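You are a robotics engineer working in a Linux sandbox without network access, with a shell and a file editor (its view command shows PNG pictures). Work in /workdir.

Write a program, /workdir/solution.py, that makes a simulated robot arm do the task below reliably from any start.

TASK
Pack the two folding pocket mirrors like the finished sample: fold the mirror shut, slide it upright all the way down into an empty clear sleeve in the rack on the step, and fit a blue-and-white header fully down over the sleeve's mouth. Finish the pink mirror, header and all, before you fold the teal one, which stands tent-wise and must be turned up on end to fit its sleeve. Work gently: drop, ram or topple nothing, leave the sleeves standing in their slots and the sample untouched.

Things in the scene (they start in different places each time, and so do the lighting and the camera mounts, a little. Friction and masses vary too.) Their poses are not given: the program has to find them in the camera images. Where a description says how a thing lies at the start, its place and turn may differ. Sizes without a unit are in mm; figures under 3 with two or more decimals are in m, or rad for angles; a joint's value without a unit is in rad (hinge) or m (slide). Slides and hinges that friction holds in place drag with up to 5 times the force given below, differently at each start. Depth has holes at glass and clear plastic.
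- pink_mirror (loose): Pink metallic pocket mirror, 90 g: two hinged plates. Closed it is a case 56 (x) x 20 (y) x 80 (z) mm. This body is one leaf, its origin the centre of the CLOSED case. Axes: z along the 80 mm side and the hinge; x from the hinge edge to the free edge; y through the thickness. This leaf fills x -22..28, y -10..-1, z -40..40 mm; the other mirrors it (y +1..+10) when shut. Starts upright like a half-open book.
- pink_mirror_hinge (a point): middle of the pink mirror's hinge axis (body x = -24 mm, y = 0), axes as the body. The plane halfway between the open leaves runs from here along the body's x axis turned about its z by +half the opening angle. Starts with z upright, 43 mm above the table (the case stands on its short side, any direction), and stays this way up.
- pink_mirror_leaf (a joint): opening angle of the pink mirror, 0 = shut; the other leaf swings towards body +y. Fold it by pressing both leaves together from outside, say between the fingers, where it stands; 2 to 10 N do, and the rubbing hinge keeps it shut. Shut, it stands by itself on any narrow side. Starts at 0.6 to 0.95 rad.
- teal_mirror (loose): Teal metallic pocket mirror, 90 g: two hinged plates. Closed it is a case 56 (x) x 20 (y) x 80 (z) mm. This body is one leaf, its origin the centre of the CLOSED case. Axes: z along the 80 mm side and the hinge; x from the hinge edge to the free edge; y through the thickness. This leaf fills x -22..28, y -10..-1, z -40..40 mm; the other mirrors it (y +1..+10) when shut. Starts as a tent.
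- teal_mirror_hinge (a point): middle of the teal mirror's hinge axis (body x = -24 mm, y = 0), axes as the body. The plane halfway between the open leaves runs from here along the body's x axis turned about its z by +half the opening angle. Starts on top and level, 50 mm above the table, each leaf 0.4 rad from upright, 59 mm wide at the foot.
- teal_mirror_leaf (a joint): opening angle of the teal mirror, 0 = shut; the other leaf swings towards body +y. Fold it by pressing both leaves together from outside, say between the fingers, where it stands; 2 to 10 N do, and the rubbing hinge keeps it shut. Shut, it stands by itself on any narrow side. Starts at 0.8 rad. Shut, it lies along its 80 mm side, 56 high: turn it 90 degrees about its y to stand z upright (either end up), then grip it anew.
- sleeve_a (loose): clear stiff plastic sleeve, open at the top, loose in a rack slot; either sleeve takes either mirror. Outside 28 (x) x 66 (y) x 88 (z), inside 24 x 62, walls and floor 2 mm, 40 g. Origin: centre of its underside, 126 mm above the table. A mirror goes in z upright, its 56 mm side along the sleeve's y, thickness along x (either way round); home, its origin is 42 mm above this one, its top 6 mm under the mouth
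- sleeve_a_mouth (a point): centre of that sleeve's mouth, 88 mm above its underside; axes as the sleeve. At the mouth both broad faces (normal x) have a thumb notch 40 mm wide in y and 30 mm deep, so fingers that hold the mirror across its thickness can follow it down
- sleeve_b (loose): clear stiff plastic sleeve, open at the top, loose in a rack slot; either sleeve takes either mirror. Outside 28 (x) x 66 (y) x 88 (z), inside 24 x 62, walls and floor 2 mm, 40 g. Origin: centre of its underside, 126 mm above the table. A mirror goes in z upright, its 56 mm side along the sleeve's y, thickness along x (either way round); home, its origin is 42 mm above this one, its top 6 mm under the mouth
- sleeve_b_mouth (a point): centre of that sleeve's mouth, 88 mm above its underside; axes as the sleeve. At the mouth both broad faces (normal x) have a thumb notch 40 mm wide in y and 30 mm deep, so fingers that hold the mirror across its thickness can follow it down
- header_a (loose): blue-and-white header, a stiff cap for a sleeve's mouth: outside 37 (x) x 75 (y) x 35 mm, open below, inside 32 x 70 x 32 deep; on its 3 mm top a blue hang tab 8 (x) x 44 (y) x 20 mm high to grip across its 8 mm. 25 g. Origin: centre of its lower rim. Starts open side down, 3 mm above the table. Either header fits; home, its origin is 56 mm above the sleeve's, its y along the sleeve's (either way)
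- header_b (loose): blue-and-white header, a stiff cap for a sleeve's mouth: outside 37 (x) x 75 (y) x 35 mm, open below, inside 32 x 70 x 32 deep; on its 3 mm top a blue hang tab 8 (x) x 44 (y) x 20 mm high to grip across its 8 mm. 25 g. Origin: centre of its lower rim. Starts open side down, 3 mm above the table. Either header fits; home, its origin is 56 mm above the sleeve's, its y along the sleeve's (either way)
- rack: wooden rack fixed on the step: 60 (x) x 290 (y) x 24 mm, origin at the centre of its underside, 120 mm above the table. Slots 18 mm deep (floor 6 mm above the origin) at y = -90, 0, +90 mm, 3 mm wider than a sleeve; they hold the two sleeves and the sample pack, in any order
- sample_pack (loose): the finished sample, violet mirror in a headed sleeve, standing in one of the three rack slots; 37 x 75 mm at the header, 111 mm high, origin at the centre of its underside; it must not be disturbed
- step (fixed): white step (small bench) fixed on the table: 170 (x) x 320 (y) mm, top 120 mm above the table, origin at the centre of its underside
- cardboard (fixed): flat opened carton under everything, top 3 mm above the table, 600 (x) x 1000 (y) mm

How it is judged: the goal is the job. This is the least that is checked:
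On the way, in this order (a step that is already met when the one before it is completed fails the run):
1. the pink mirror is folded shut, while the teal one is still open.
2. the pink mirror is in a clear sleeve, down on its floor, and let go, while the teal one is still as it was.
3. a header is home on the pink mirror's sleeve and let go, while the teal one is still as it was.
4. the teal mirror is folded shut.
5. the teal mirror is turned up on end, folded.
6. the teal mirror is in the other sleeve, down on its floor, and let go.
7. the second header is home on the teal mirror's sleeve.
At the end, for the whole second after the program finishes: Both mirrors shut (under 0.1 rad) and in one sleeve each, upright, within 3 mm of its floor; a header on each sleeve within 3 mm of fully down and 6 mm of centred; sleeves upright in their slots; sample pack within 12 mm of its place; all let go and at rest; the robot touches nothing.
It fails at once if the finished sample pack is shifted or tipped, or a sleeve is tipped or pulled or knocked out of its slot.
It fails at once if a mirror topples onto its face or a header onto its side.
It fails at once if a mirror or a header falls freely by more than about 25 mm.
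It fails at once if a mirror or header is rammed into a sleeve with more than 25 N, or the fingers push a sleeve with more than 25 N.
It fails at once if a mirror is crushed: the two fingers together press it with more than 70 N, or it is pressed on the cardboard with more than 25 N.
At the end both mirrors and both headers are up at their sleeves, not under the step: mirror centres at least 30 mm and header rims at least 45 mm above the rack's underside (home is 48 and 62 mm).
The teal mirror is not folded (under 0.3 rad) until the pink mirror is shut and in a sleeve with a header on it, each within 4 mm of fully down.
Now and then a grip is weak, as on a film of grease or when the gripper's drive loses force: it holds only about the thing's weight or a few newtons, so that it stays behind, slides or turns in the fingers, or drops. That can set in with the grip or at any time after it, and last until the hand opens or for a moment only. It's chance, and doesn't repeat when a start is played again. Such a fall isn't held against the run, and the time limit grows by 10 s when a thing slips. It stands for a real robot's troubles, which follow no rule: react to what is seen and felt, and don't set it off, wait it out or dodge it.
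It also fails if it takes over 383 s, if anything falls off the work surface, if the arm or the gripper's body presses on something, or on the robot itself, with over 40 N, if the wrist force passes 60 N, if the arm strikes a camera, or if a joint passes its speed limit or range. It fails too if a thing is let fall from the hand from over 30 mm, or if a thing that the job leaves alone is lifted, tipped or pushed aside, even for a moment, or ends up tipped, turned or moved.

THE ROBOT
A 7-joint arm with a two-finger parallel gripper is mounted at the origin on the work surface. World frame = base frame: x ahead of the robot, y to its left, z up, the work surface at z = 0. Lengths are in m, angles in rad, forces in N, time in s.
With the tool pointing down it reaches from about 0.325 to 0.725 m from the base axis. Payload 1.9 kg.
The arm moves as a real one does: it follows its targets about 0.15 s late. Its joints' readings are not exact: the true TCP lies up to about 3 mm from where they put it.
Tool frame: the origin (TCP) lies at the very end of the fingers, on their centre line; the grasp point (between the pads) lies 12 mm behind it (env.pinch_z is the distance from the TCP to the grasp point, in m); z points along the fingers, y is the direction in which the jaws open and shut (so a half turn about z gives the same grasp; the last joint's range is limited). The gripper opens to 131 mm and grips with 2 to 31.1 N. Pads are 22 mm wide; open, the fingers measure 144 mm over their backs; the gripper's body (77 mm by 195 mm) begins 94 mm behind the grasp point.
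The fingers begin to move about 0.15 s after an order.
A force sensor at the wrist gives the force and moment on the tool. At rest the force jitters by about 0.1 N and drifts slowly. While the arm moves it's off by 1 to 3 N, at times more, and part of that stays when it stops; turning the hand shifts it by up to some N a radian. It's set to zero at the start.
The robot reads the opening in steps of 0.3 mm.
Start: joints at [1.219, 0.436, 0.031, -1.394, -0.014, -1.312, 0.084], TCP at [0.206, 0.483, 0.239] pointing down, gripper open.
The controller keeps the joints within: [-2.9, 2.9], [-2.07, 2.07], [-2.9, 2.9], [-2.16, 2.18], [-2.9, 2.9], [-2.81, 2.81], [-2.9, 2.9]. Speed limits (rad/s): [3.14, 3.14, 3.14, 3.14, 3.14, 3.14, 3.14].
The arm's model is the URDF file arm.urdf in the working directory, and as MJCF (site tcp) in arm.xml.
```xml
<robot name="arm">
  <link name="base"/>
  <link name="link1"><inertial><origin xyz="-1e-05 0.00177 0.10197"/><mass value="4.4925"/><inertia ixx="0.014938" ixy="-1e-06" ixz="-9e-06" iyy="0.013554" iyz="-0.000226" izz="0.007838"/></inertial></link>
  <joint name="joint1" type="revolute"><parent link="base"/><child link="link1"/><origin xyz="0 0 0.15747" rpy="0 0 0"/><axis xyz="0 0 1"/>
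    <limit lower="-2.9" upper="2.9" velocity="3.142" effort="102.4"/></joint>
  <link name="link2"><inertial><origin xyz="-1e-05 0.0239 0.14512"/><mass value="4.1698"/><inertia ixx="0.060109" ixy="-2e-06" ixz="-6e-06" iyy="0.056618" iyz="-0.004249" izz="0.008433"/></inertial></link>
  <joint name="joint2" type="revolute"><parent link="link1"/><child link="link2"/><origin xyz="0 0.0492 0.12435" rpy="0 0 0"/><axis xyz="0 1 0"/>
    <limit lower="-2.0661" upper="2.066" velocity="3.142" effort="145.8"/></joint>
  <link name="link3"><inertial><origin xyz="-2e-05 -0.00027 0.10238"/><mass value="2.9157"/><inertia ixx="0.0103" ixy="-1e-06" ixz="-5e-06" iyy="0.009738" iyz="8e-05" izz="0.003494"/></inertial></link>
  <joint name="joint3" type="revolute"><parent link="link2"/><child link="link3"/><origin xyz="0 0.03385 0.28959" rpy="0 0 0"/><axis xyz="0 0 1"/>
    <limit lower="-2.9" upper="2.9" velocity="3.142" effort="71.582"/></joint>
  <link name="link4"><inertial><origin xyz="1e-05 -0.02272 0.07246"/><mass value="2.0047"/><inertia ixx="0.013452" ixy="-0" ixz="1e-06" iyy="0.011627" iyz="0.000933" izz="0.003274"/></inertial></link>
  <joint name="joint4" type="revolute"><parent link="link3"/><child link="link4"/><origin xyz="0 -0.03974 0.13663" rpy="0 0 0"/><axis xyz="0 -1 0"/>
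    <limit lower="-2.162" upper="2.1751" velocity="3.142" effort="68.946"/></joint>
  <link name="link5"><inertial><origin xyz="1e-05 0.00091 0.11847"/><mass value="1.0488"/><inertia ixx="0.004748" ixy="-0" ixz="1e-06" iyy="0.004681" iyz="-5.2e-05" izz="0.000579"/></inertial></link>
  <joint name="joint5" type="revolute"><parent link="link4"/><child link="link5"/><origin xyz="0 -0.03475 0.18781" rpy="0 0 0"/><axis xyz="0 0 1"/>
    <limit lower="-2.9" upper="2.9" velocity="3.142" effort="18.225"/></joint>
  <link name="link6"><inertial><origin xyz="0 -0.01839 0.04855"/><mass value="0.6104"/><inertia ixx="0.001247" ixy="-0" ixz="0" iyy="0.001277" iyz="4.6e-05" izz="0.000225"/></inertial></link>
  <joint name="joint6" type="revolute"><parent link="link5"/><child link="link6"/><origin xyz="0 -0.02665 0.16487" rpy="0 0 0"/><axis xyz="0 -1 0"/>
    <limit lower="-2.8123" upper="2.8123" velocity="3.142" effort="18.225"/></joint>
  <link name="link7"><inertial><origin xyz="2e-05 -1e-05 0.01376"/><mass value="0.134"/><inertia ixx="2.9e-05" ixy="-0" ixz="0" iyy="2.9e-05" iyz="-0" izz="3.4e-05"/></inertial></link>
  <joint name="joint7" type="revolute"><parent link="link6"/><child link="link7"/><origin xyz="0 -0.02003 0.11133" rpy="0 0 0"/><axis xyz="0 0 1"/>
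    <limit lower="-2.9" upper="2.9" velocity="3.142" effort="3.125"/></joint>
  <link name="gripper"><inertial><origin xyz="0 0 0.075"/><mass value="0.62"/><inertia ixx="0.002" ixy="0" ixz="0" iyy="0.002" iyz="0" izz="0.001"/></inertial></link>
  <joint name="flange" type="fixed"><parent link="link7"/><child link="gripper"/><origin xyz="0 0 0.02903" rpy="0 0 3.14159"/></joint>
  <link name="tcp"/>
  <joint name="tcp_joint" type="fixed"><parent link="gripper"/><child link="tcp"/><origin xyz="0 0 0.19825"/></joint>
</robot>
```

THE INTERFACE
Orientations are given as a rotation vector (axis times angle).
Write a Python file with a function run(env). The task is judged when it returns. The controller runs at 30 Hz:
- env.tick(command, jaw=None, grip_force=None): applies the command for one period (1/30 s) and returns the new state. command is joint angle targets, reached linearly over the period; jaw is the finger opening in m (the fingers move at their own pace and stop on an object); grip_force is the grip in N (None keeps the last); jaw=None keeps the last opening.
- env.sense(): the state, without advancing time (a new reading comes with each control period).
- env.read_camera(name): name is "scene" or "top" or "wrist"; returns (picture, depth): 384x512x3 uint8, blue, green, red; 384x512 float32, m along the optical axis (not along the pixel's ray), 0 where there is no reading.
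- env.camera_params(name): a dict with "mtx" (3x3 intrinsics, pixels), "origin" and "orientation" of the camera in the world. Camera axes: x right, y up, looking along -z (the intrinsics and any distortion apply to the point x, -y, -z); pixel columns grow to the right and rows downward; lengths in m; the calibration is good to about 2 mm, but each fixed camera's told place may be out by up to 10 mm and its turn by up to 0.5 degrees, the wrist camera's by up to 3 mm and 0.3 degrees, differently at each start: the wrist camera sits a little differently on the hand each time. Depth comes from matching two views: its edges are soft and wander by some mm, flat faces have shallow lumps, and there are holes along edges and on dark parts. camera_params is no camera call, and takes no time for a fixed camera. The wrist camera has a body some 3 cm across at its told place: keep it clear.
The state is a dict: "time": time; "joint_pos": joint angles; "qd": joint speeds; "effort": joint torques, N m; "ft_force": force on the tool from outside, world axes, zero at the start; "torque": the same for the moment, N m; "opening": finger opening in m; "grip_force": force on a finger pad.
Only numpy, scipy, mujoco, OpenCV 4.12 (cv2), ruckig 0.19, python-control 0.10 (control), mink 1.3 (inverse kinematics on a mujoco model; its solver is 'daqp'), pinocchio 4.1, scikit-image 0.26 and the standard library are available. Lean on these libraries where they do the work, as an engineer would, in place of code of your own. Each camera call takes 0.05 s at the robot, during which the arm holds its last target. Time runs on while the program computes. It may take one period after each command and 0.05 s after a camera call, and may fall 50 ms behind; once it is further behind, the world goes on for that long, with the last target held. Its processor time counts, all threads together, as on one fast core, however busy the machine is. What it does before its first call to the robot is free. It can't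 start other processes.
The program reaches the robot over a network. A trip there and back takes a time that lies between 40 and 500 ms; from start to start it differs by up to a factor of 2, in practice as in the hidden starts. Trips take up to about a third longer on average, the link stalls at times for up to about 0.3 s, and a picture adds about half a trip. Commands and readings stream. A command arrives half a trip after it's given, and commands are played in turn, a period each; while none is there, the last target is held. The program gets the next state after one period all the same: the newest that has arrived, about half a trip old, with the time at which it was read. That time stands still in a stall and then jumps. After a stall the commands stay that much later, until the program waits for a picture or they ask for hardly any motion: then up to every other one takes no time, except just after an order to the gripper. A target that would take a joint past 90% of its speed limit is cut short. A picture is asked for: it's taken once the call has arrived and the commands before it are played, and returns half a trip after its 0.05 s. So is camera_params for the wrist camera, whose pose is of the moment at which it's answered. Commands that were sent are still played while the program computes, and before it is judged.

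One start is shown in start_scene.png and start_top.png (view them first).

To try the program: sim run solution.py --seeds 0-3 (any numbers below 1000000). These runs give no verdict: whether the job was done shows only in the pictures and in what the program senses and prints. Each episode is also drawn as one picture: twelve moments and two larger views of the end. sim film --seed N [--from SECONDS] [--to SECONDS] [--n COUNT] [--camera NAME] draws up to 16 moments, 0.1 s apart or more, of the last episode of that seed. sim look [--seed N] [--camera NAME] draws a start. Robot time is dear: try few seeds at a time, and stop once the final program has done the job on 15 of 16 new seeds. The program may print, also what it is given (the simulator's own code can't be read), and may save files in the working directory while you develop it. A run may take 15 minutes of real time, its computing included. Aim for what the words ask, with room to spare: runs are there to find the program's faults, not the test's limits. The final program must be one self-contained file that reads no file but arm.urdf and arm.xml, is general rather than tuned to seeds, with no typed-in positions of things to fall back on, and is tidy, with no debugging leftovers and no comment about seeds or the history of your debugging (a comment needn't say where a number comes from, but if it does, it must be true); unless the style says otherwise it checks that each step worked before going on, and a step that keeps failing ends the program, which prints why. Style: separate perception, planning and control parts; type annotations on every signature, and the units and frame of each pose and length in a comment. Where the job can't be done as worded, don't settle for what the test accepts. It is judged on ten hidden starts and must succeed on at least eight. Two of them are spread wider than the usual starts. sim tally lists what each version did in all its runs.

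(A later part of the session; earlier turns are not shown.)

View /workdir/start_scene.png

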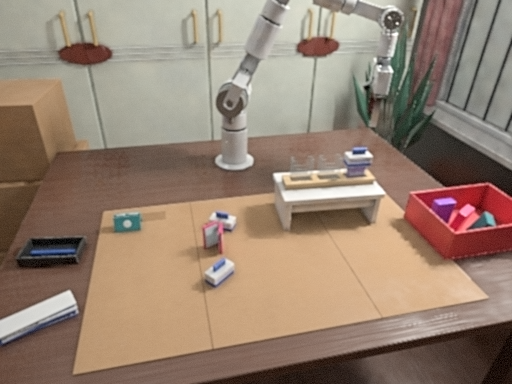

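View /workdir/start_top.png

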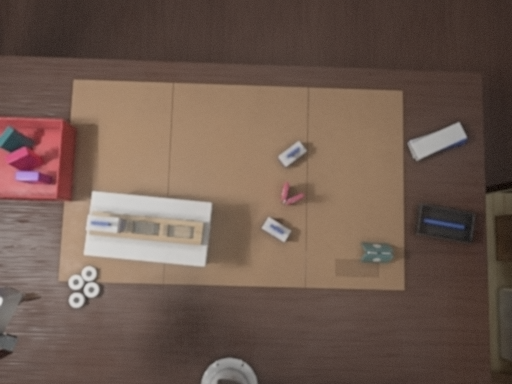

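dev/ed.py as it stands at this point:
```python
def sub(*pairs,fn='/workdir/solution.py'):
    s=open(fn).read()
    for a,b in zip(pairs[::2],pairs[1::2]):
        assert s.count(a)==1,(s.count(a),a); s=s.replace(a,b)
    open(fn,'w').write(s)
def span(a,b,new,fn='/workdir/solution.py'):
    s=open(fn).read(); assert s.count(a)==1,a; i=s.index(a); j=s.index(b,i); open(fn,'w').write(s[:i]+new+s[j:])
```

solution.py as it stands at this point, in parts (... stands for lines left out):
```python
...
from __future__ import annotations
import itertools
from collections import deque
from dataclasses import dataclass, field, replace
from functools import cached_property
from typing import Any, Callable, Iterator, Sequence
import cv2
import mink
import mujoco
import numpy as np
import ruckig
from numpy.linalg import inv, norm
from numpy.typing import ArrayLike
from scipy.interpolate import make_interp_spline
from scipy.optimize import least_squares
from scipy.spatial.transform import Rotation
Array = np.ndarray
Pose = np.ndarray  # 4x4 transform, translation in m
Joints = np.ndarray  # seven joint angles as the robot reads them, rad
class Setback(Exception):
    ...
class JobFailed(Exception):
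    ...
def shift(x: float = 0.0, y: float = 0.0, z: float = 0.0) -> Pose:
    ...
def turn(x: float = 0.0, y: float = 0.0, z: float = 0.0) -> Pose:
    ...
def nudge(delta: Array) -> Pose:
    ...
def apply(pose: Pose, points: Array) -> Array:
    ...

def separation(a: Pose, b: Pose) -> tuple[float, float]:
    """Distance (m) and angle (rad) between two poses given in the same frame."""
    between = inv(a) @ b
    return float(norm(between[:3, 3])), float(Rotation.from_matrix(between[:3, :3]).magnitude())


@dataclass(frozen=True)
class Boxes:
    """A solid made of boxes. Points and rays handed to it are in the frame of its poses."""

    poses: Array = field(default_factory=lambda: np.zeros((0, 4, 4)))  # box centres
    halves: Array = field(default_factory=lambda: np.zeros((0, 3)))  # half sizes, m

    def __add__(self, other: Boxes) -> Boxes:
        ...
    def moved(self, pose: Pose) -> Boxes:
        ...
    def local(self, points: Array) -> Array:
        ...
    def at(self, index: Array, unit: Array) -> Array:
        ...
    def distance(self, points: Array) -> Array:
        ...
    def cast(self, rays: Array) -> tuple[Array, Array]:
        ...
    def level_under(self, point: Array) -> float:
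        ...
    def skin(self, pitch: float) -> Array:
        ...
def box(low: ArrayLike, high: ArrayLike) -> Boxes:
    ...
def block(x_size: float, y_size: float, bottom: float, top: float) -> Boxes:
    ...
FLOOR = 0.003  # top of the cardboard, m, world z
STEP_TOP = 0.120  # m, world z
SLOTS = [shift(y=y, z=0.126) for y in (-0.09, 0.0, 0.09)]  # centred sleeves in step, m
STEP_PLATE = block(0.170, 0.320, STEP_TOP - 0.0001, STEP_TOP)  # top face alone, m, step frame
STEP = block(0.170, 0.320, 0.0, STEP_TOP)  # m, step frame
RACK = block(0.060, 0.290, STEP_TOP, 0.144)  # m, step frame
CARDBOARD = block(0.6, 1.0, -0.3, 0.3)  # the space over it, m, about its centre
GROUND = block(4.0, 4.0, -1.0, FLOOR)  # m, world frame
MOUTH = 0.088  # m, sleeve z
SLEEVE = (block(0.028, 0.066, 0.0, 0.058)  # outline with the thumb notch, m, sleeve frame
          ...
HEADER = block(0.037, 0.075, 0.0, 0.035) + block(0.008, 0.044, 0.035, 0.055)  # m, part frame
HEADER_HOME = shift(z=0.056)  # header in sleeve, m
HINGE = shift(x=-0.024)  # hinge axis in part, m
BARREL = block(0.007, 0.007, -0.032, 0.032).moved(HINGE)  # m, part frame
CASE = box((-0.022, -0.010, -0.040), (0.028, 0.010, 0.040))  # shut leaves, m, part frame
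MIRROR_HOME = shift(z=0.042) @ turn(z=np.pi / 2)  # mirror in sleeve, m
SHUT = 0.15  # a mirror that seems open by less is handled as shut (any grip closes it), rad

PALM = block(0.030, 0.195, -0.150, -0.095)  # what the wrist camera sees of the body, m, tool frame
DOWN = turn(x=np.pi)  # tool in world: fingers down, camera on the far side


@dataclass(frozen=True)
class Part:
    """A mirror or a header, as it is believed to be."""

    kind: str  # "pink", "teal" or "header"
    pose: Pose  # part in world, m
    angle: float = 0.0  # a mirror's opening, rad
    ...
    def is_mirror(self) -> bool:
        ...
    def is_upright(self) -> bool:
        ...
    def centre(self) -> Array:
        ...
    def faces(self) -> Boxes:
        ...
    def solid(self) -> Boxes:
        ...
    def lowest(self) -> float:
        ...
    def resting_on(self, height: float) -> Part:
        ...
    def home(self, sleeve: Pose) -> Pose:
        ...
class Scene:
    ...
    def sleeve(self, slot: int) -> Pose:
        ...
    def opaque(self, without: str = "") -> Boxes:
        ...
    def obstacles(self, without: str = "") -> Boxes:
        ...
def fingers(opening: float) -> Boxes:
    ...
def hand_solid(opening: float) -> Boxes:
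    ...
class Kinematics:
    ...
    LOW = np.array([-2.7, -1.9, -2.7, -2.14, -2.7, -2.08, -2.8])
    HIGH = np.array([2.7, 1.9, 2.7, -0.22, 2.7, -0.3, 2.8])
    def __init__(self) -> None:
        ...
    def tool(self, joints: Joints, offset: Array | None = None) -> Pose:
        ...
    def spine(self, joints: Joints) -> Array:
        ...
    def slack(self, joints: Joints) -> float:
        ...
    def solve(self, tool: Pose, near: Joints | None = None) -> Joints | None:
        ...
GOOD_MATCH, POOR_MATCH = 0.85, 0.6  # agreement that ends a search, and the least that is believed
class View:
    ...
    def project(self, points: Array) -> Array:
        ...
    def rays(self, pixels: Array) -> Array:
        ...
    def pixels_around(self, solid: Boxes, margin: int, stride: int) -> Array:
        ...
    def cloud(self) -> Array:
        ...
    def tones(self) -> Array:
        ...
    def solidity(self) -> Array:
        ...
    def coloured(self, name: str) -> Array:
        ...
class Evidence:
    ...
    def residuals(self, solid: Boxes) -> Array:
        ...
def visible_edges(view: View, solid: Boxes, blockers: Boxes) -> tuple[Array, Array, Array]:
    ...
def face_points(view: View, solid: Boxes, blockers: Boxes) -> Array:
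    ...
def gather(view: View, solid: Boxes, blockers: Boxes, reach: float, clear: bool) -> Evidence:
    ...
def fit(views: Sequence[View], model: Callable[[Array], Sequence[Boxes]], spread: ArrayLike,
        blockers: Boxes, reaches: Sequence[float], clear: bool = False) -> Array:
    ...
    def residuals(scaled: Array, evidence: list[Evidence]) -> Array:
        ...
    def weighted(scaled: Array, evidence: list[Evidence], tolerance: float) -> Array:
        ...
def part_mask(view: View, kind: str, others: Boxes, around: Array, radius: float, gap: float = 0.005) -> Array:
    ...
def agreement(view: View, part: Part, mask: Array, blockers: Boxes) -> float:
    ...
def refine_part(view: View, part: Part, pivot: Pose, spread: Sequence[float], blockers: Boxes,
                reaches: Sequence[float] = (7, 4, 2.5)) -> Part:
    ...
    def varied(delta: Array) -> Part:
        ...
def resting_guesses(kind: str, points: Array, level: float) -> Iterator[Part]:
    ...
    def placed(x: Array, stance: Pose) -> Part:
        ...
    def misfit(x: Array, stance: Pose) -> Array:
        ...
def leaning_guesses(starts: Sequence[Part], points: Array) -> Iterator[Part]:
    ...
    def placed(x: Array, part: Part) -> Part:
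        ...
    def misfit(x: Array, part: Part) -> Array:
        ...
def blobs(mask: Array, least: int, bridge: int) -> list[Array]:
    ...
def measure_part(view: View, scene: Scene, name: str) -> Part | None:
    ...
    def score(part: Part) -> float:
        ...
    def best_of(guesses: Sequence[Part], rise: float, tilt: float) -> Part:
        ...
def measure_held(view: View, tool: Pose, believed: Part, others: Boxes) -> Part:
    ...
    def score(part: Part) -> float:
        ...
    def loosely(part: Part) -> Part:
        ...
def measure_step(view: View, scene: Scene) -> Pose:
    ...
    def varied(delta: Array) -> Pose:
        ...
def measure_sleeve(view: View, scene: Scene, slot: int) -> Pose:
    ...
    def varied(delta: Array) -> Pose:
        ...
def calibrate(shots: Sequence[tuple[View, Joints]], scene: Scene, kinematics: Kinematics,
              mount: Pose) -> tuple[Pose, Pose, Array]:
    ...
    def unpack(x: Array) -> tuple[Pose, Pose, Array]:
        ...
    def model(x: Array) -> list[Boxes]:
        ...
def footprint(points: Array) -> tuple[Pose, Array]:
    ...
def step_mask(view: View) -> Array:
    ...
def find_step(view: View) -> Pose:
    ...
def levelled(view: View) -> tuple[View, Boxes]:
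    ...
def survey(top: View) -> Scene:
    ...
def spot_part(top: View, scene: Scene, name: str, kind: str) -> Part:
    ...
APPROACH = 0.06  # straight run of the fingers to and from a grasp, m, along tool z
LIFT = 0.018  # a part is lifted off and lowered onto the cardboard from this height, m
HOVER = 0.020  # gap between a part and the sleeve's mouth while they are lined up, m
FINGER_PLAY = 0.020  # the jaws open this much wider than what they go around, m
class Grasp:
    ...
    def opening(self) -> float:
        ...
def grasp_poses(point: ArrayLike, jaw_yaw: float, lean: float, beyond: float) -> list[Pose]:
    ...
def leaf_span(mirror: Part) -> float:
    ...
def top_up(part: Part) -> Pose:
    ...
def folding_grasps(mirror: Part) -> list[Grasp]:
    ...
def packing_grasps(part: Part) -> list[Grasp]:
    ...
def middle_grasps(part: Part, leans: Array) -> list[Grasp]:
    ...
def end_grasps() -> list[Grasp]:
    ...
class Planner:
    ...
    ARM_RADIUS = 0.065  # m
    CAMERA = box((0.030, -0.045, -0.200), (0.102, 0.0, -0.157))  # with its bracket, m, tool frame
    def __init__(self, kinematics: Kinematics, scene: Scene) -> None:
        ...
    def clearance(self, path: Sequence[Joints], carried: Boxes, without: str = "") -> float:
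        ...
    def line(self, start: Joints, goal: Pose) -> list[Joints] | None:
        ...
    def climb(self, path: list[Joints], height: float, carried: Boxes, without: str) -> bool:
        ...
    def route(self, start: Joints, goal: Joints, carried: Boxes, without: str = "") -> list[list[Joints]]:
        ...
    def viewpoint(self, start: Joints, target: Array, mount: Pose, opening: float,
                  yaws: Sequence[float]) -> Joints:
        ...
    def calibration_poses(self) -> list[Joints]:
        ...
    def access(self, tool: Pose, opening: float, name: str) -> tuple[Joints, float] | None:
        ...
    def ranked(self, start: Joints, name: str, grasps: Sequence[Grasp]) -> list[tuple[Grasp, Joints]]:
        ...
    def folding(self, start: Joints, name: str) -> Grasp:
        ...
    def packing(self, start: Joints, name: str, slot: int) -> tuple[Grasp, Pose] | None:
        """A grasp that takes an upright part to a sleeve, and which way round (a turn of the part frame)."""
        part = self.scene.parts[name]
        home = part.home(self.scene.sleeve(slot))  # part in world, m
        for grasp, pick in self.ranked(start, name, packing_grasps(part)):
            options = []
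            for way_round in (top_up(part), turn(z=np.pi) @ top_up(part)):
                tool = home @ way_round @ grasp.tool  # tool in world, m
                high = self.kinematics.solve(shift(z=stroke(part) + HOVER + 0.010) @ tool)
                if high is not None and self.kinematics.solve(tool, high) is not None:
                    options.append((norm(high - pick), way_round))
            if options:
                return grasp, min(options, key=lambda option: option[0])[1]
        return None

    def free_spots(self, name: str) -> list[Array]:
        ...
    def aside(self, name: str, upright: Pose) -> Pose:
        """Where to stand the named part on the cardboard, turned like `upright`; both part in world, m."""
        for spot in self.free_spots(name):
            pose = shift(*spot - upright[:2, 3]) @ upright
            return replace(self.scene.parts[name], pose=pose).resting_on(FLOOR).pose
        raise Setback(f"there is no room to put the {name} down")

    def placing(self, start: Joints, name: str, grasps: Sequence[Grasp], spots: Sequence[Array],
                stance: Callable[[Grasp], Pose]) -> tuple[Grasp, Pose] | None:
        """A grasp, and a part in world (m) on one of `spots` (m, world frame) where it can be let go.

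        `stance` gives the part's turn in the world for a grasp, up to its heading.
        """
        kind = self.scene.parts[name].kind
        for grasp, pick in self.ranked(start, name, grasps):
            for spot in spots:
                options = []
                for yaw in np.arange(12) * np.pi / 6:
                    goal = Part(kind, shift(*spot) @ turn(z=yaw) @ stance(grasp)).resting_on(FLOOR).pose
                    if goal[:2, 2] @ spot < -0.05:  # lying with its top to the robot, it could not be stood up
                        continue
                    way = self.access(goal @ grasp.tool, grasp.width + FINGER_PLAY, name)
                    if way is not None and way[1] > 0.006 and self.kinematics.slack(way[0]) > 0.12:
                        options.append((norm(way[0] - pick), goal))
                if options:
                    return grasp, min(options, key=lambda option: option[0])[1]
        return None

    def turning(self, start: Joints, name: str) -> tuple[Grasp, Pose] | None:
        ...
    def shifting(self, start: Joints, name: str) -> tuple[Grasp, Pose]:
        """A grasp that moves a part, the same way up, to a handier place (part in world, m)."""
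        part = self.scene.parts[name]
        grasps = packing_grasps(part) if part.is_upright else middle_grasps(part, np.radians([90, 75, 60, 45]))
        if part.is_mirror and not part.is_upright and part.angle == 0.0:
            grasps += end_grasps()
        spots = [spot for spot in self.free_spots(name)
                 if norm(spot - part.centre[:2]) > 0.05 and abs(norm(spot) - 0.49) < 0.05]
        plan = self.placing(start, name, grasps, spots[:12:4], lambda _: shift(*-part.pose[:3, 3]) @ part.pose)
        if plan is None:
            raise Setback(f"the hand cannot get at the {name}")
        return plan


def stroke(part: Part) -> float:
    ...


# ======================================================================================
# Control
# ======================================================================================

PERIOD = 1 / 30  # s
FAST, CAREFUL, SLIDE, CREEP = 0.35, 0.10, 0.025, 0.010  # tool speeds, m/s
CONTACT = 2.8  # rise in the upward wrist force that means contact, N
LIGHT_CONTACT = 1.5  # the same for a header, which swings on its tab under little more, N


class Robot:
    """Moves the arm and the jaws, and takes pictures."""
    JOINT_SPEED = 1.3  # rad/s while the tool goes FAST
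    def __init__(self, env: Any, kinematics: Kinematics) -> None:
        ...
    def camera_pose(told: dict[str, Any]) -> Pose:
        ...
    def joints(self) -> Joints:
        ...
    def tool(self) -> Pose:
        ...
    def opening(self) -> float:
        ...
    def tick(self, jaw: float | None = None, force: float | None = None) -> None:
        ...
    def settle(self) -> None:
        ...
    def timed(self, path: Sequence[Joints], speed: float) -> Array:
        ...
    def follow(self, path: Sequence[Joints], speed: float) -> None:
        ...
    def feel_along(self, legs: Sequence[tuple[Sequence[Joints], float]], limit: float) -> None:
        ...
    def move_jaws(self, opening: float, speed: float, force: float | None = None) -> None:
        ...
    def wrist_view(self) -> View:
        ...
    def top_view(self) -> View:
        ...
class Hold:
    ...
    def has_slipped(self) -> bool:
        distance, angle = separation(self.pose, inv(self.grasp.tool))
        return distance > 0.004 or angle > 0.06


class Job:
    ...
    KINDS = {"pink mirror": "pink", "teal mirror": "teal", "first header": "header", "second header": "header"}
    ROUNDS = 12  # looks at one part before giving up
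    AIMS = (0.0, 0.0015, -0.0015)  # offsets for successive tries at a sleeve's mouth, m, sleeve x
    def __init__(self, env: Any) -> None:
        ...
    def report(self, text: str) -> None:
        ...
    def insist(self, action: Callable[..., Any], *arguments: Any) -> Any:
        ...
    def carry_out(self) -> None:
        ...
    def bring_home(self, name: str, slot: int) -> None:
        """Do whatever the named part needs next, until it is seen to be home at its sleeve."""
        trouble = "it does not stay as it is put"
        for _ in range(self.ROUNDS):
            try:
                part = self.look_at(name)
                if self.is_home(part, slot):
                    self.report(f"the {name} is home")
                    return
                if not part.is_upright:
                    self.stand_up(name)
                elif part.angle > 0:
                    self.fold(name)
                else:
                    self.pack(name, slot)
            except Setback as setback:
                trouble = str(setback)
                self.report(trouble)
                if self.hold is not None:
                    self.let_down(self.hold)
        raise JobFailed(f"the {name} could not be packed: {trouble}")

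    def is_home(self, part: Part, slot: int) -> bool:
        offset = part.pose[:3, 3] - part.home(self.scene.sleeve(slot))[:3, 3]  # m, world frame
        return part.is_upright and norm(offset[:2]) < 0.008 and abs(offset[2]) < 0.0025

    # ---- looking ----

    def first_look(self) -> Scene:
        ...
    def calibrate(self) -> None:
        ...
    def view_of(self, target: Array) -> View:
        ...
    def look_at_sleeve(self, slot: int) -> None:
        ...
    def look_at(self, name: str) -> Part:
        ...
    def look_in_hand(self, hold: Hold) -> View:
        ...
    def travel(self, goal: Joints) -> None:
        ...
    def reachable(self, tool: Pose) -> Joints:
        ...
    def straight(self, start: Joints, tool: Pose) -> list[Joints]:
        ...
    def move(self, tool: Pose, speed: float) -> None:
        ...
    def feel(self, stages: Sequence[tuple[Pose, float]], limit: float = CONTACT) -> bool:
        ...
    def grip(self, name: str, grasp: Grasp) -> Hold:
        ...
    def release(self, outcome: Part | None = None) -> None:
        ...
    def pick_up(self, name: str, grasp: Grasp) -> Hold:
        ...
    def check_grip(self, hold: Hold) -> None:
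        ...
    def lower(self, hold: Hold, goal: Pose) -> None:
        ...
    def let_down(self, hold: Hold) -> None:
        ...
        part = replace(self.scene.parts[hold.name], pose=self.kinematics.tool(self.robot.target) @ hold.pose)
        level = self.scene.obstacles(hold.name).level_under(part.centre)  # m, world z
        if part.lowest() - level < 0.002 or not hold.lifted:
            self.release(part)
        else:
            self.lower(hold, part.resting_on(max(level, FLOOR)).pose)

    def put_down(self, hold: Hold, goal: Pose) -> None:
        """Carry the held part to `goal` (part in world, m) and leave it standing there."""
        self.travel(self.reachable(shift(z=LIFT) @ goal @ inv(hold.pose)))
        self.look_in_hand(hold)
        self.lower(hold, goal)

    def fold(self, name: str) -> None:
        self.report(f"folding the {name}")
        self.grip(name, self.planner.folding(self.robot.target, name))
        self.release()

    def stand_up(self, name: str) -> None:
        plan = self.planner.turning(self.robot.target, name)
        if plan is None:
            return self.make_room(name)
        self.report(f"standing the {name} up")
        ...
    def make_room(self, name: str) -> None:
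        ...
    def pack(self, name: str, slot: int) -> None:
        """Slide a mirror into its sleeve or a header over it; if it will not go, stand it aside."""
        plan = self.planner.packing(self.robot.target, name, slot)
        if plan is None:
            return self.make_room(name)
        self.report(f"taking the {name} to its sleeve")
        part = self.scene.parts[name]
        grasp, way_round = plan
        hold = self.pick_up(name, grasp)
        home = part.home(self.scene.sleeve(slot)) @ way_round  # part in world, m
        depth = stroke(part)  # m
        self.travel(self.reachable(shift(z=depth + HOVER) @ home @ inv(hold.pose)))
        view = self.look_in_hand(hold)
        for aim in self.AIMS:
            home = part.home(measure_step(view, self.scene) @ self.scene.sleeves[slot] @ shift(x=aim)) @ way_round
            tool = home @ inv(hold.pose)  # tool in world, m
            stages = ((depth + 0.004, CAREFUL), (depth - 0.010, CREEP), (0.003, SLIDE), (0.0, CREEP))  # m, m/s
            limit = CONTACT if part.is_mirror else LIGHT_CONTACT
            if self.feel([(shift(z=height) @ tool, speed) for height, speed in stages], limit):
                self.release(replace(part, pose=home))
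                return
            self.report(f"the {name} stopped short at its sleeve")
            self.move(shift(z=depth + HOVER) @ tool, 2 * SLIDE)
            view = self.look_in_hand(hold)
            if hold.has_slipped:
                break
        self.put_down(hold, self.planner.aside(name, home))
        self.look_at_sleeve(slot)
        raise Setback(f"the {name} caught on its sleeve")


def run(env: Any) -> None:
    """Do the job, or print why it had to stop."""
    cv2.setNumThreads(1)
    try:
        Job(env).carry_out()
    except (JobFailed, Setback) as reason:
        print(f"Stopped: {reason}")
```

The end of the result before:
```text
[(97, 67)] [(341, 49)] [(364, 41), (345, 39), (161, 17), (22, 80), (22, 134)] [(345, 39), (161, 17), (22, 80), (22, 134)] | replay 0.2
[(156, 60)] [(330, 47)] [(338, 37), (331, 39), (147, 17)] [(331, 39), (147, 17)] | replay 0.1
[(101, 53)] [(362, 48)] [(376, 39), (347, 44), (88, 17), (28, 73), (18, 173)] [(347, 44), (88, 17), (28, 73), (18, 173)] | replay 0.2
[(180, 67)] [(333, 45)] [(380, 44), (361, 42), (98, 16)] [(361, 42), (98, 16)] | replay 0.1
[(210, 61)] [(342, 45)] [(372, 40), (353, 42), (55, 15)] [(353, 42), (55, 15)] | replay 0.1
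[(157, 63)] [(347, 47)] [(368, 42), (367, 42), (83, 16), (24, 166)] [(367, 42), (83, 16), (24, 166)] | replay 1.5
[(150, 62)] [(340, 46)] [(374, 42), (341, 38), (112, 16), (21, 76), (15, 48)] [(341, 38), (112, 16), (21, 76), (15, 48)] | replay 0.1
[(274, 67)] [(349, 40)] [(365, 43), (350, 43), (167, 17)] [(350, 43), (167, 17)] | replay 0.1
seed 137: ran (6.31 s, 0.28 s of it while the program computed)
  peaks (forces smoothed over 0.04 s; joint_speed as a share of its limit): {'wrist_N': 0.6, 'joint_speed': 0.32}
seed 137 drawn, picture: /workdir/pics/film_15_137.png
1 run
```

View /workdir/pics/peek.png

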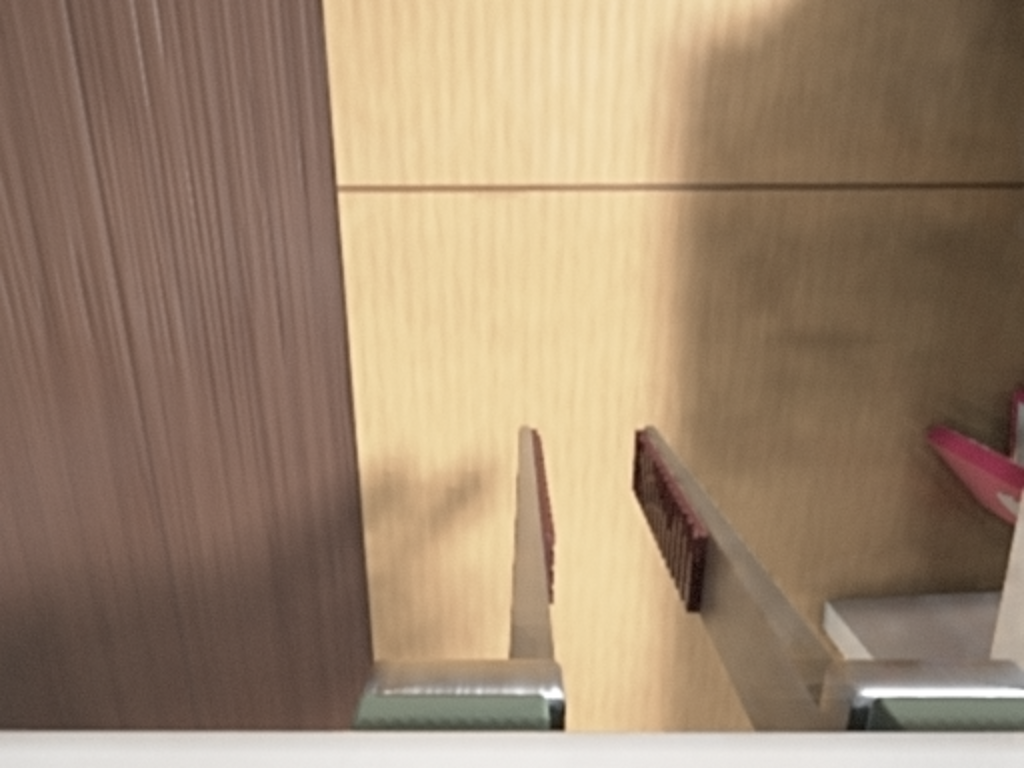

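```bash
cd /workdir/dev; python3 - <<'E'
from ed import *
span('    def put_down','    def fold(','''    def put_down(self, hold: Hold, goal: Pose) -> None:
        """Carry the held part to `goal` (part in world, m) and leave it standing there."""
        for _ in range(3):
            before = hold.pose  # part in tool, m
            self.travel(self.reachable(shift(z=LIFT) @ goal @ inv(before)))
            self.look_in_hand(hold)
            if not has_moved(before, hold.pose):
                return self.lower(hold, goal)
        raise Setback(f"the {hold.name} keeps sliding in the fingers")

''')
span('''        part = self.scene.parts[name]
        grasp, way_round = plan''','def run(','''        grasp, way_round = plan
        hold = self.pick_up(name, grasp)
        if not self.insert(hold, slot, way_round):
            upright = self.scene.parts[name].home(self.scene.sleeve(slot)) @ way_round  # part in world, m
            self.put_down(hold, self.planner.aside(name, upright, hold.pose, grasp.opening))
            self.look_at_sleeve(slot)
            raise Setback(f"the {name} did not go home and was put down again")

    def insert(self, hold: Hold, slot: int, way_round: Pose) -> bool:
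        """Line the held part up with a sleeve, feel it home and let go; False if it is still in the hand."""
        part = self.scene.parts[hold.name]
        depth = stroke(part)  # m
        stages = ((depth + 0.004, CAREFUL), (depth - 0.010, CREEP), (0.003, SLIDE), (0.0, CREEP))  # m to go, m/s
        limit = CONTACT if part.is_mirror else LIGHT_CONTACT
        home = part.home(self.scene.sleeve(slot)) @ way_round  # part in world, m
        self.travel(self.reachable(shift(z=depth + HOVER) @ home @ inv(hold.pose)))
        view = self.look_in_hand(hold)
        for aim in self.AIMS:
            home = part.home(measure_step(view, self.scene) @ self.scene.sleeves[slot] @ shift(x=aim)) @ way_round
            tool = home @ inv(hold.pose)  # tool in world, m
            hover = shift(z=depth + HOVER) @ tool  # tool in world, m
            swing = separation(hold.pose, inv(hold.grasp.tool))[1]  # rad
            if swing > 0.2 or self.kinematics.solve(hover, self.robot.target) is None:
                return False
            if self.feel([(shift(z=height) @ tool, speed) for height, speed in stages], limit):
                self.release(replace(part, pose=home))
                return True
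            self.report(f"the {hold.name} stopped short at its sleeve")
            self.move(hover, 2 * SLIDE)
            view = self.look_in_hand(hold)
            if hold.has_slipped:
                return False
        return False


''')
span('    def aside','    def placing','''    def aside(self, name: str, upright: Pose, held: Pose, opening: float) -> Pose:
        """Where to stand the named part on the cardboard, the same end up as `upright`; both part in world, m.

        `held` is the part in tool and `opening` the jaw opening that lets it go, m.
        """
        stance = shift(*-upright[:3, 3]) @ upright
        for spot, yaw in itertools.product(self.free_spots(name)[:40:10], (0.0, -1.0, 1.0)):
            goal = replace(self.scene.parts[name], pose=shift(*spot) @ turn(z=yaw) @ stance).resting_on(FLOOR).pose
            if self.access(goal @ inv(held), opening, name) is not None:
                return goal
        raise Setback(f"there is no room to put the {name} down")

''')
sub('''        distance, angle = separation(self.pose, inv(self.grasp.tool))
        return distance > 0.004 or angle > 0.06
''','''        return has_moved(inv(self.grasp.tool), self.pose)
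''','''@dataclass
class Hold:''','''def has_moved(before: Pose, after: Pose) -> bool:
    """Whether two poses of a part in tool (m) differ by more than measuring explains."""
    distance, angle = separation(before, after)
    return distance > 0.004 or angle > 0.06


@dataclass
class Hold:''','''                    self.report(f"the {name} is home")
''','''                    aside, above = self.off_home(part, slot)
                    self.report(f"the {name} is home: {1000 * aside:.1f} mm off centre, {1000 * above:+.1f} mm high")
''','''    def is_home(self, part: Part, slot: int) -> bool:
''','''    def off_home(self, part: Part, slot: int) -> tuple[float, float]:
        """How far a part is beside and above its place at a sleeve, m."""
''','''        return part.is_upright and norm(offset[:2]) < 0.008 and abs(offset[2]) < 0.0025
''','''        return float(norm(offset[:2])), float(offset[2])

    def is_home(self, part: Part, slot: int) -> bool:
        aside, above = self.off_home(part, slot)
        return part.is_upright and aside < (0.010 if part.is_mirror else 0.005) and -0.004 < above < 0.0025
''','FAST, CAREFUL, SLIDE, CREEP = 0.35','FAST, CAREFUL, SLIDE, CREEP = 0.35')
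E
cd ..; rm peek.py; awk 'length>120' solution.py; wc -l solution.py; python3 -m pyflakes solution.py 2>&1 | head; sed -n '/^# Control/,$p' solution.py;  OMP_NUM_THREADS=1 python3 dev/mc.py 300 308
```

```text
1497 solution.py
# Control
# ======================================================================================

PERIOD = 1 / 30  # s
FAST, CAREFUL, SLIDE, CREEP = 0.35, 0.10, 0.025, 0.010  # tool speeds, m/s
CONTACT = 2.8  # rise in the upward wrist force that means contact, N
LIGHT_CONTACT = 1.5  # the same for a header, which swings on its tab under little more, N


class Robot:
    """Moves the arm and the jaws, and takes pictures."""

    JOINT_SPEED = 1.3  # rad/s while the tool goes FAST

    def __init__(self, env: Any, kinematics: Kinematics) -> None:
        self.env = env
        self.kinematics = kinematics
        self.state: dict[str, Any] = env.sense()
        self.target: Joints = np.array(self.state["joint_pos"])
        self.loads: deque[float] = deque([0.0], maxlen=5)  # latest wrist forces, N, along world z
        self.settle()
        told = env.camera_params("wrist")
        self.intrinsics: Array = np.array(told["mtx"])  # wrist camera, px
        self.mount: Pose = inv(self.tool) @ self.camera_pose(told)  # wrist camera in tool, m

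    @staticmethod
    def camera_pose(told: dict[str, Any]) -> Pose:
        """Camera in world (m) from the parameters that the robot reports."""
        return shift(*told["origin"]) @ turn(*told["orientation"]) @ turn(x=np.pi)

    @property
    def joints(self) -> Joints:
        return np.array(self.state["joint_pos"])

    @property
    def tool(self) -> Pose:
        """Tool in world by the latest reading, m."""
        return self.kinematics.tool(self.joints)

    @property
    def opening(self) -> float:
        """Jaw opening by the latest reading, m."""
        return float(self.state["opening"])

    def tick(self, jaw: float | None = None, force: float | None = None) -> None:
        """Send the joint target, and maybe a jaw opening (m) and grip (N), for one period."""
        before = self.state["time"]
        self.state = self.env.tick(self.target, jaw=jaw, grip_force=force)
        if self.state["time"] > before:
            self.loads.append(self.state["ft_force"][2])

    def settle(self) -> None:
        """Hold the target until the readings show the arm at rest on it."""
        for _ in range(45):
            self.tick()
            if np.abs(self.joints - self.target).max() < 4e-4 and np.abs(self.state["qd"]).max() < 0.01:
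                return

    def timed(self, path: Sequence[Joints], speed: float) -> Array:
        """One joint target per period along a path, jerk-limited, with the tool below `speed` (m/s)."""
        places = np.array([self.kinematics.tool(joints)[:3, 3] for joints in path])
        lengths = np.maximum(norm(np.diff(places, axis=0), axis=1),
                             np.abs(np.diff(path, axis=0)).max(1) * FAST / self.JOINT_SPEED)
        marks = np.r_[0.0, np.cumsum(lengths + 1e-9)]  # m
        request, profile = ruckig.InputParameter(1), ruckig.Trajectory(1)
        request.target_position = [marks[-1]]
        request.max_velocity, request.max_acceleration, request.max_jerk = [speed], [0.8], [5.0]
        ruckig.Ruckig(1).calculate(request, profile)
        times = np.arange(PERIOD, profile.duration + PERIOD, PERIOD)
        progress = [profile.at_time(min(time, profile.duration))[0][0] for time in times]
        return make_interp_spline(marks, np.array(path), k=1)(progress)

    def follow(self, path: Sequence[Joints], speed: float) -> None:
        """Run along a joint path at up to `speed` (m/s)."""
        for self.target in self.timed(path, speed):
            self.tick()

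    def feel_along(self, legs: Sequence[tuple[Sequence[Joints], float]], limit: float) -> None:
        """Run along (path, speed in m/s) legs; stop if pushed up by `limit` (N) or if the jaws snap shut."""
        unloaded, opening = np.mean(self.loads), self.opening
        targets = np.vstack([self.timed(path, speed) for path, speed in legs])
        for count in range(len(targets) + 20):
            self.target = targets[min(count, len(targets) - 1)]
            self.tick()
            if np.median(self.loads) - unloaded > limit or self.opening < opening - 0.004:
                self.follow([self.target, self.joints], CAREFUL)  # the target ran ahead: take the load off
                return
            if count >= len(targets) and np.abs(self.joints - self.target).max() < 4e-4:
                return

    def move_jaws(self, opening: float, speed: float, force: float | None = None) -> None:
        """Ramp the jaws to an opening (m) at `speed` (m/s) and wait until they stand still."""
        for jaw in np.linspace(self.opening, opening, int(abs(opening - self.opening) / speed / PERIOD) + 2):
            self.tick(jaw, force)
        last, since = self.opening, self.state["time"]
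        while abs(self.opening - opening) > 0.001 and self.state["time"] - since < 0.35:
            self.tick()
            if abs(self.opening - last) > 0.0004:
                last, since = self.opening, self.state["time"]

    def wrist_view(self) -> View:
        """A picture from the wrist camera with the arm at rest."""
        self.settle()
        picture, depth = self.env.read_camera("wrist")
        self.state = self.env.sense()
        return View(picture, depth, self.intrinsics, self.tool @ self.mount,
                    (fingers(self.opening) + PALM).moved(inv(self.mount)))

    def top_view(self) -> View:
        """A picture from the fixed camera overhead."""
        picture, depth = self.env.read_camera("top")
        told = self.env.camera_params("top")
        return View(picture, depth, np.array(told["mtx"]), self.camera_pose(told))


# ======================================================================================
# The job
# ======================================================================================

def has_moved(before: Pose, after: Pose) -> bool:
    """Whether two poses of a part in tool (m) differ by more than measuring explains."""
    distance, angle = separation(before, after)
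    return distance > 0.004 or angle > 0.06


@dataclass
class Hold:
    """The part that is in the hand."""

    name: str
    grasp: Grasp
    pose: Pose  # part in tool as last seen, m
    lifted: bool = False

    @property
    def has_slipped(self) -> bool:
        return has_moved(inv(self.grasp.tool), self.pose)


class Job:
    """Packs the mirrors. Every action is chosen from a fresh look, which also checks the last one."""

    KINDS = {"pink mirror": "pink", "teal mirror": "teal", "first header": "header", "second header": "header"}
    ROUNDS = 12  # looks at one part before giving up
    AIMS = (0.0, 0.0015, -0.0015)  # offsets for successive tries at a sleeve's mouth, m, sleeve x

    def __init__(self, env: Any) -> None:
        self.kinematics = Kinematics()
        self.robot = Robot(env, self.kinematics)
        self.parked = self.robot.target.copy()  # out of the top camera's way
        self.hold: Hold | None = None
        self.scene = self.insist(self.first_look)
        self.planner = Planner(self.kinematics, self.scene)

    def report(self, text: str) -> None:
        print(f"[{self.robot.state['time']:5.1f} s] {text}")

    def insist(self, action: Callable[..., Any], *arguments: Any) -> Any:
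        """Give a preparatory step three tries."""
        for _ in range(2):
            try:
                return action(*arguments)
            except Setback as setback:
                self.report(str(setback))
        return action(*arguments)

    def carry_out(self) -> None:
        self.insist(self.calibrate)
        slots = sorted(set(range(len(SLOTS))) - {self.scene.sample}, reverse=True)
        for slot in slots:
            self.insist(self.look_at_sleeve, slot)
        for name in ("second header", "teal mirror", "first header"):  # the hand has to work between them
            self.insist(self.look_at, name)
        for slot, names in zip(slots, (("pink mirror", "first header"), ("teal mirror", "second header"))):
            for name in names:
                self.bring_home(name, slot)
        self.report("both mirrors are packed")

    def bring_home(self, name: str, slot: int) -> None:
        """Do whatever the named part needs next, until it is seen to be home at its sleeve."""
        trouble = "it does not stay as it is put"
        for _ in range(self.ROUNDS):
            try:
                part = self.look_at(name)
                if self.is_home(part, slot):
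                    aside, above = self.off_home(part, slot)
                    self.report(f"the {name} is home: {1000 * aside:.1f} mm off centre, {1000 * above:+.1f} mm high")
                    return
                if not part.is_upright:
                    self.stand_up(name)
                elif part.angle > 0:
                    self.fold(name)
                else:
                    self.pack(name, slot)
            except Setback as setback:
                trouble = str(setback)
                self.report(trouble)
                if self.hold is not None:
                    self.let_down(self.hold)
        raise JobFailed(f"the {name} could not be packed: {trouble}")

    def off_home(self, part: Part, slot: int) -> tuple[float, float]:
        """How far a part is beside and above its place at a sleeve, m."""
        offset = part.pose[:3, 3] - part.home(self.scene.sleeve(slot))[:3, 3]  # m, world frame
        return float(norm(offset[:2])), float(offset[2])

    def is_home(self, part: Part, slot: int) -> bool:
        aside, above = self.off_home(part, slot)
        return part.is_upright and aside < (0.010 if part.is_mirror else 0.005) and -0.004 < above < 0.0025

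    # ---- looking ----

    def first_look(self) -> Scene:
        top = self.robot.top_view()
        scene = survey(top)
        for name, kind in self.KINDS.items():
            scene.parts[name] = spot_part(top, scene, name, kind)
        return scene

    def calibrate(self) -> None:
        shots = []
        for joints in self.planner.calibration_poses():
            self.travel(joints)
            shots.append((self.robot.wrist_view(), self.robot.joints))
        self.scene.step, self.robot.mount, self.kinematics.offset = calibrate(
            shots, self.scene, self.kinematics, self.robot.mount)

    def view_of(self, target: Array) -> View:
        """A wrist picture from above a point (m, world frame)."""
        tool = self.robot.tool
        yaws = np.arctan2(tool[0, 1], -tool[1, 1]) + np.arange(8) * np.pi / 4
        self.travel(self.planner.viewpoint(self.robot.target, target, self.robot.mount, self.robot.opening, yaws))
        return self.robot.wrist_view()

    def look_at_sleeve(self, slot: int) -> None:
        view = self.view_of((self.scene.sleeve(slot) @ MIRROR_HOME)[:3, 3])
        self.scene.sleeves[slot] = measure_sleeve(view, self.scene, slot)

    def look_at(self, name: str) -> Part:
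        """Measure the named part; if it is not where it should be, search from the top camera."""
        view = self.view_of(self.scene.parts[name].centre)
        part = measure_part(view, self.scene, name)
        if part is None:
            self.travel(self.parked)
            self.robot.settle()
            self.scene.parts[name] = spot_part(self.robot.top_view(), self.scene, name, self.KINDS[name])
            raise Setback(f"the {name} was not where it was expected")
        self.scene.parts[name] = part
        for slot in range(len(SLOTS)):
            if part.is_mirror and self.is_home(part, slot):
                self.scene.sleeves[slot] = measure_sleeve(view, self.scene, slot)
        return part

    def look_in_hand(self, hold: Hold) -> View:
        """Measure how the part sits in the fingers; gives the picture that shows it."""
        view = self.robot.wrist_view()
        tool = self.robot.tool
        believed = replace(self.scene.parts[hold.name], pose=tool @ hold.pose)
        others = self.scene.obstacles(hold.name)
        if self.robot.opening < hold.grasp.width - 0.004:
            level = max(others.level_under(believed.centre), FLOOR)  # m, world z
            self.release(Part(believed.kind, shift(*believed.centre[:2], level + 0.02)))
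            raise Setback(f"the {hold.name} has slipped out of the fingers")
        part = measure_held(view, tool, believed, others)
        self.scene.parts[hold.name], hold.pose = part, inv(tool) @ part.pose
        return view

    # ---- moving ----

    def travel(self, goal: Joints) -> None:
        """Go to `goal`, keeping the hand and what it holds clear of the scene."""
        carried, name = hand_solid(self.robot.opening), ""
        if self.hold is not None:
            name = self.hold.name
            carried += replace(self.scene.parts[name], pose=self.hold.pose).solid()
        for leg in self.planner.route(self.robot.target, goal, carried, name):
            self.robot.follow(leg, FAST)

    def reachable(self, tool: Pose) -> Joints:
        joints = self.kinematics.solve(tool)
        if joints is None:
            raise Setback("a pose is out of reach")
        return joints

    def straight(self, start: Joints, tool: Pose) -> list[Joints]:
        path = self.planner.line(start, tool)
        if path is None:
            raise Setback("a straight move is out of reach")
        return path

    def move(self, tool: Pose, speed: float) -> None:
        self.robot.follow(self.straight(self.robot.target, tool), speed)

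    def feel(self, stages: Sequence[tuple[Pose, float]], limit: float = CONTACT) -> bool:
        """Move through (tool in world in m, speed in m/s) stages until pushed up by `limit` (N).

        Tells whether the tool got to the end, or all but.
        """
        legs, start = [], self.robot.target
        for tool, speed in stages:
            legs.append((self.straight(start, tool), speed))
            start = legs[-1][0][-1]
        self.robot.feel_along(legs, limit)
        return separation(self.kinematics.tool(self.robot.target), stages[-1][0])[0] < 0.0025

    # ---- handling ----

    def grip(self, name: str, grasp: Grasp) -> Hold:
        """Close the fingers on the named part, which folds it if it is an open mirror."""
        part = self.scene.parts[name]
        tool = part.pose @ grasp.tool  # tool in world, m
        self.robot.move_jaws(min(grasp.opening, self.robot.opening), 0.2)
        self.travel(self.straight(self.reachable(tool), tool @ shift(z=-APPROACH))[-1])
        self.robot.move_jaws(grasp.opening, 0.2)
        self.robot.settle()
        if not self.feel([(tool @ shift(z=-0.012), 0.05), (tool, SLIDE)]):
            self.move(tool @ shift(z=-APPROACH), CAREFUL)
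            raise Setback(f"the fingers met something on the way to the {name}")
        self.robot.move_jaws(max(grasp.width - 0.012, 0.0), 0.04, grasp.force)
        opening = self.robot.opening
        if abs(opening - grasp.width) > 0.003:
            self.release()
            raise Setback(f"the jaws stopped at {1000 * opening:.0f} mm on the {name}")
        self.scene.parts[name] = replace(part, angle=0.0)
        self.hold = Hold(name, grasp, inv(grasp.tool))
        return self.hold

    def release(self, outcome: Part | None = None) -> None:
        """Open the fingers and draw them back; `outcome` is how the part they held is left."""
        if self.hold is not None and outcome is not None:
            self.scene.parts[self.hold.name] = outcome
        width = self.robot.opening if self.hold is None else self.hold.grasp.width  # m
        self.hold = None
        self.robot.move_jaws(width + FINGER_PLAY, 0.04)
        retreat = self.planner.line(self.robot.target, self.robot.tool @ shift(z=-APPROACH))
        if retreat is not None:  # otherwise the next route starts by rising
            self.robot.follow(retreat, CAREFUL)

    def pick_up(self, name: str, grasp: Grasp) -> Hold:
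        """Grip the named part, lift it just clear and check that it came along."""
        folds = self.scene.parts[name].angle > 0
        hold = self.grip(name, grasp)
        self.check_grip(hold)
        if folds:  # a mirror shifts in the fingers as it shuts
            self.look_in_hand(hold)
            hold.grasp = replace(grasp, tool=inv(hold.pose))
        self.move(shift(z=LIFT) @ self.robot.tool, CAREFUL)
        hold.lifted = True
        self.look_in_hand(hold)
        self.check_grip(hold)
        return hold

    def check_grip(self, hold: Hold) -> None:
        if hold.has_slipped or self.robot.state["grip_force"] < hold.grasp.force / 2:
            raise Setback(f"the grip on the {hold.name} is weak")

    def lower(self, hold: Hold, goal: Pose) -> None:
        """Lower the held part until it stands at `goal` (part in world, m), and let go."""
        tool = goal @ inv(hold.pose)  # tool in world, m
        self.feel([(shift(z=0.003) @ tool, SLIDE), (shift(z=-0.0005) @ tool, CREEP)])
        self.release(replace(self.scene.parts[hold.name], pose=goal))

    def let_down(self, hold: Hold) -> None:
        """Set the held part down as it hangs, on whatever is below it."""
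        part = replace(self.scene.parts[hold.name], pose=self.kinematics.tool(self.robot.target) @ hold.pose)
        level = self.scene.obstacles(hold.name).level_under(part.centre)  # m, world z
        if part.lowest() - level < 0.002 or not hold.lifted:
            self.release(part)
        else:
            self.lower(hold, part.resting_on(max(level, FLOOR)).pose)

    def put_down(self, hold: Hold, goal: Pose) -> None:
        """Carry the held part to `goal` (part in world, m) and leave it standing there."""
        for _ in range(3):
            before = hold.pose  # part in tool, m
            self.travel(self.reachable(shift(z=LIFT) @ goal @ inv(before)))
            self.look_in_hand(hold)
            if not has_moved(before, hold.pose):
                return self.lower(hold, goal)
        raise Setback(f"the {hold.name} keeps sliding in the fingers")

    def fold(self, name: str) -> None:
        self.report(f"folding the {name}")
        self.grip(name, self.planner.folding(self.robot.target, name))
        self.release()

    def stand_up(self, name: str) -> None:
        plan = self.planner.turning(self.robot.target, name)
        if plan is None:
            return self.make_room(name)
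        self.report(f"standing the {name} up")
        grasp, goal = plan
        self.put_down(self.pick_up(name, grasp), goal)

    def make_room(self, name: str) -> None:
        grasp, goal = self.planner.shifting(self.robot.target, name)
        self.report(f"moving the {name} to a handier place")
        self.put_down(self.pick_up(name, grasp), goal)

    def pack(self, name: str, slot: int) -> None:
        """Slide a mirror into its sleeve or a header over it; if it will not go, stand it aside."""
        plan = self.planner.packing(self.robot.target, name, slot)
        if plan is None:
            return self.make_room(name)
        self.report(f"taking the {name} to its sleeve")
        grasp, way_round = plan
        hold = self.pick_up(name, grasp)
        if not self.insert(hold, slot, way_round):
            upright = self.scene.parts[name].home(self.scene.sleeve(slot)) @ way_round  # part in world, m
            self.put_down(hold, self.planner.aside(name, upright, hold.pose, grasp.opening))
            self.look_at_sleeve(slot)
            raise Setback(f"the {name} did not go home and was put down again")

    def insert(self, hold: Hold, slot: int, way_round: Pose) -> bool:
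        """Line the held part up with a sleeve, feel it home and let go; False if it is still in the hand."""
        part = self.scene.parts[hold.name]
        depth = stroke(part)  # m
        stages = ((depth + 0.004, CAREFUL), (depth - 0.010, CREEP), (0.003, SLIDE), (0.0, CREEP))  # m to go, m/s
        limit = CONTACT if part.is_mirror else LIGHT_CONTACT
        home = part.home(self.scene.sleeve(slot)) @ way_round  # part in world, m
        self.travel(self.reachable(shift(z=depth + HOVER) @ home @ inv(hold.pose)))
        view = self.look_in_hand(hold)
        for aim in self.AIMS:
            home = part.home(measure_step(view, self.scene) @ self.scene.sleeves[slot] @ shift(x=aim)) @ way_round
            tool = home @ inv(hold.pose)  # tool in world, m
            hover = shift(z=depth + HOVER) @ tool  # tool in world, m
            swing = separation(hold.pose, inv(hold.grasp.tool))[1]  # rad
            if swing > 0.2 or self.kinematics.solve(hover, self.robot.target) is None:
                return False
            if self.feel([(shift(z=height) @ tool, speed) for height, speed in stages], limit):
                self.release(replace(part, pose=home))
                return True
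            self.report(f"the {hold.name} stopped short at its sleeve")
            self.move(hover, 2 * SLIDE)
            view = self.look_in_hand(hold)
            if hold.has_slipped:
                return False
        return False


def run(env: Any) -> None:
    """Do the job, or print why it had to stop."""
    cv2.setNumThreads(1)
    try:
        Job(env).carry_out()
    except (JobFailed, Setback) as reason:
        print(f"Stopped: {reason}")
```

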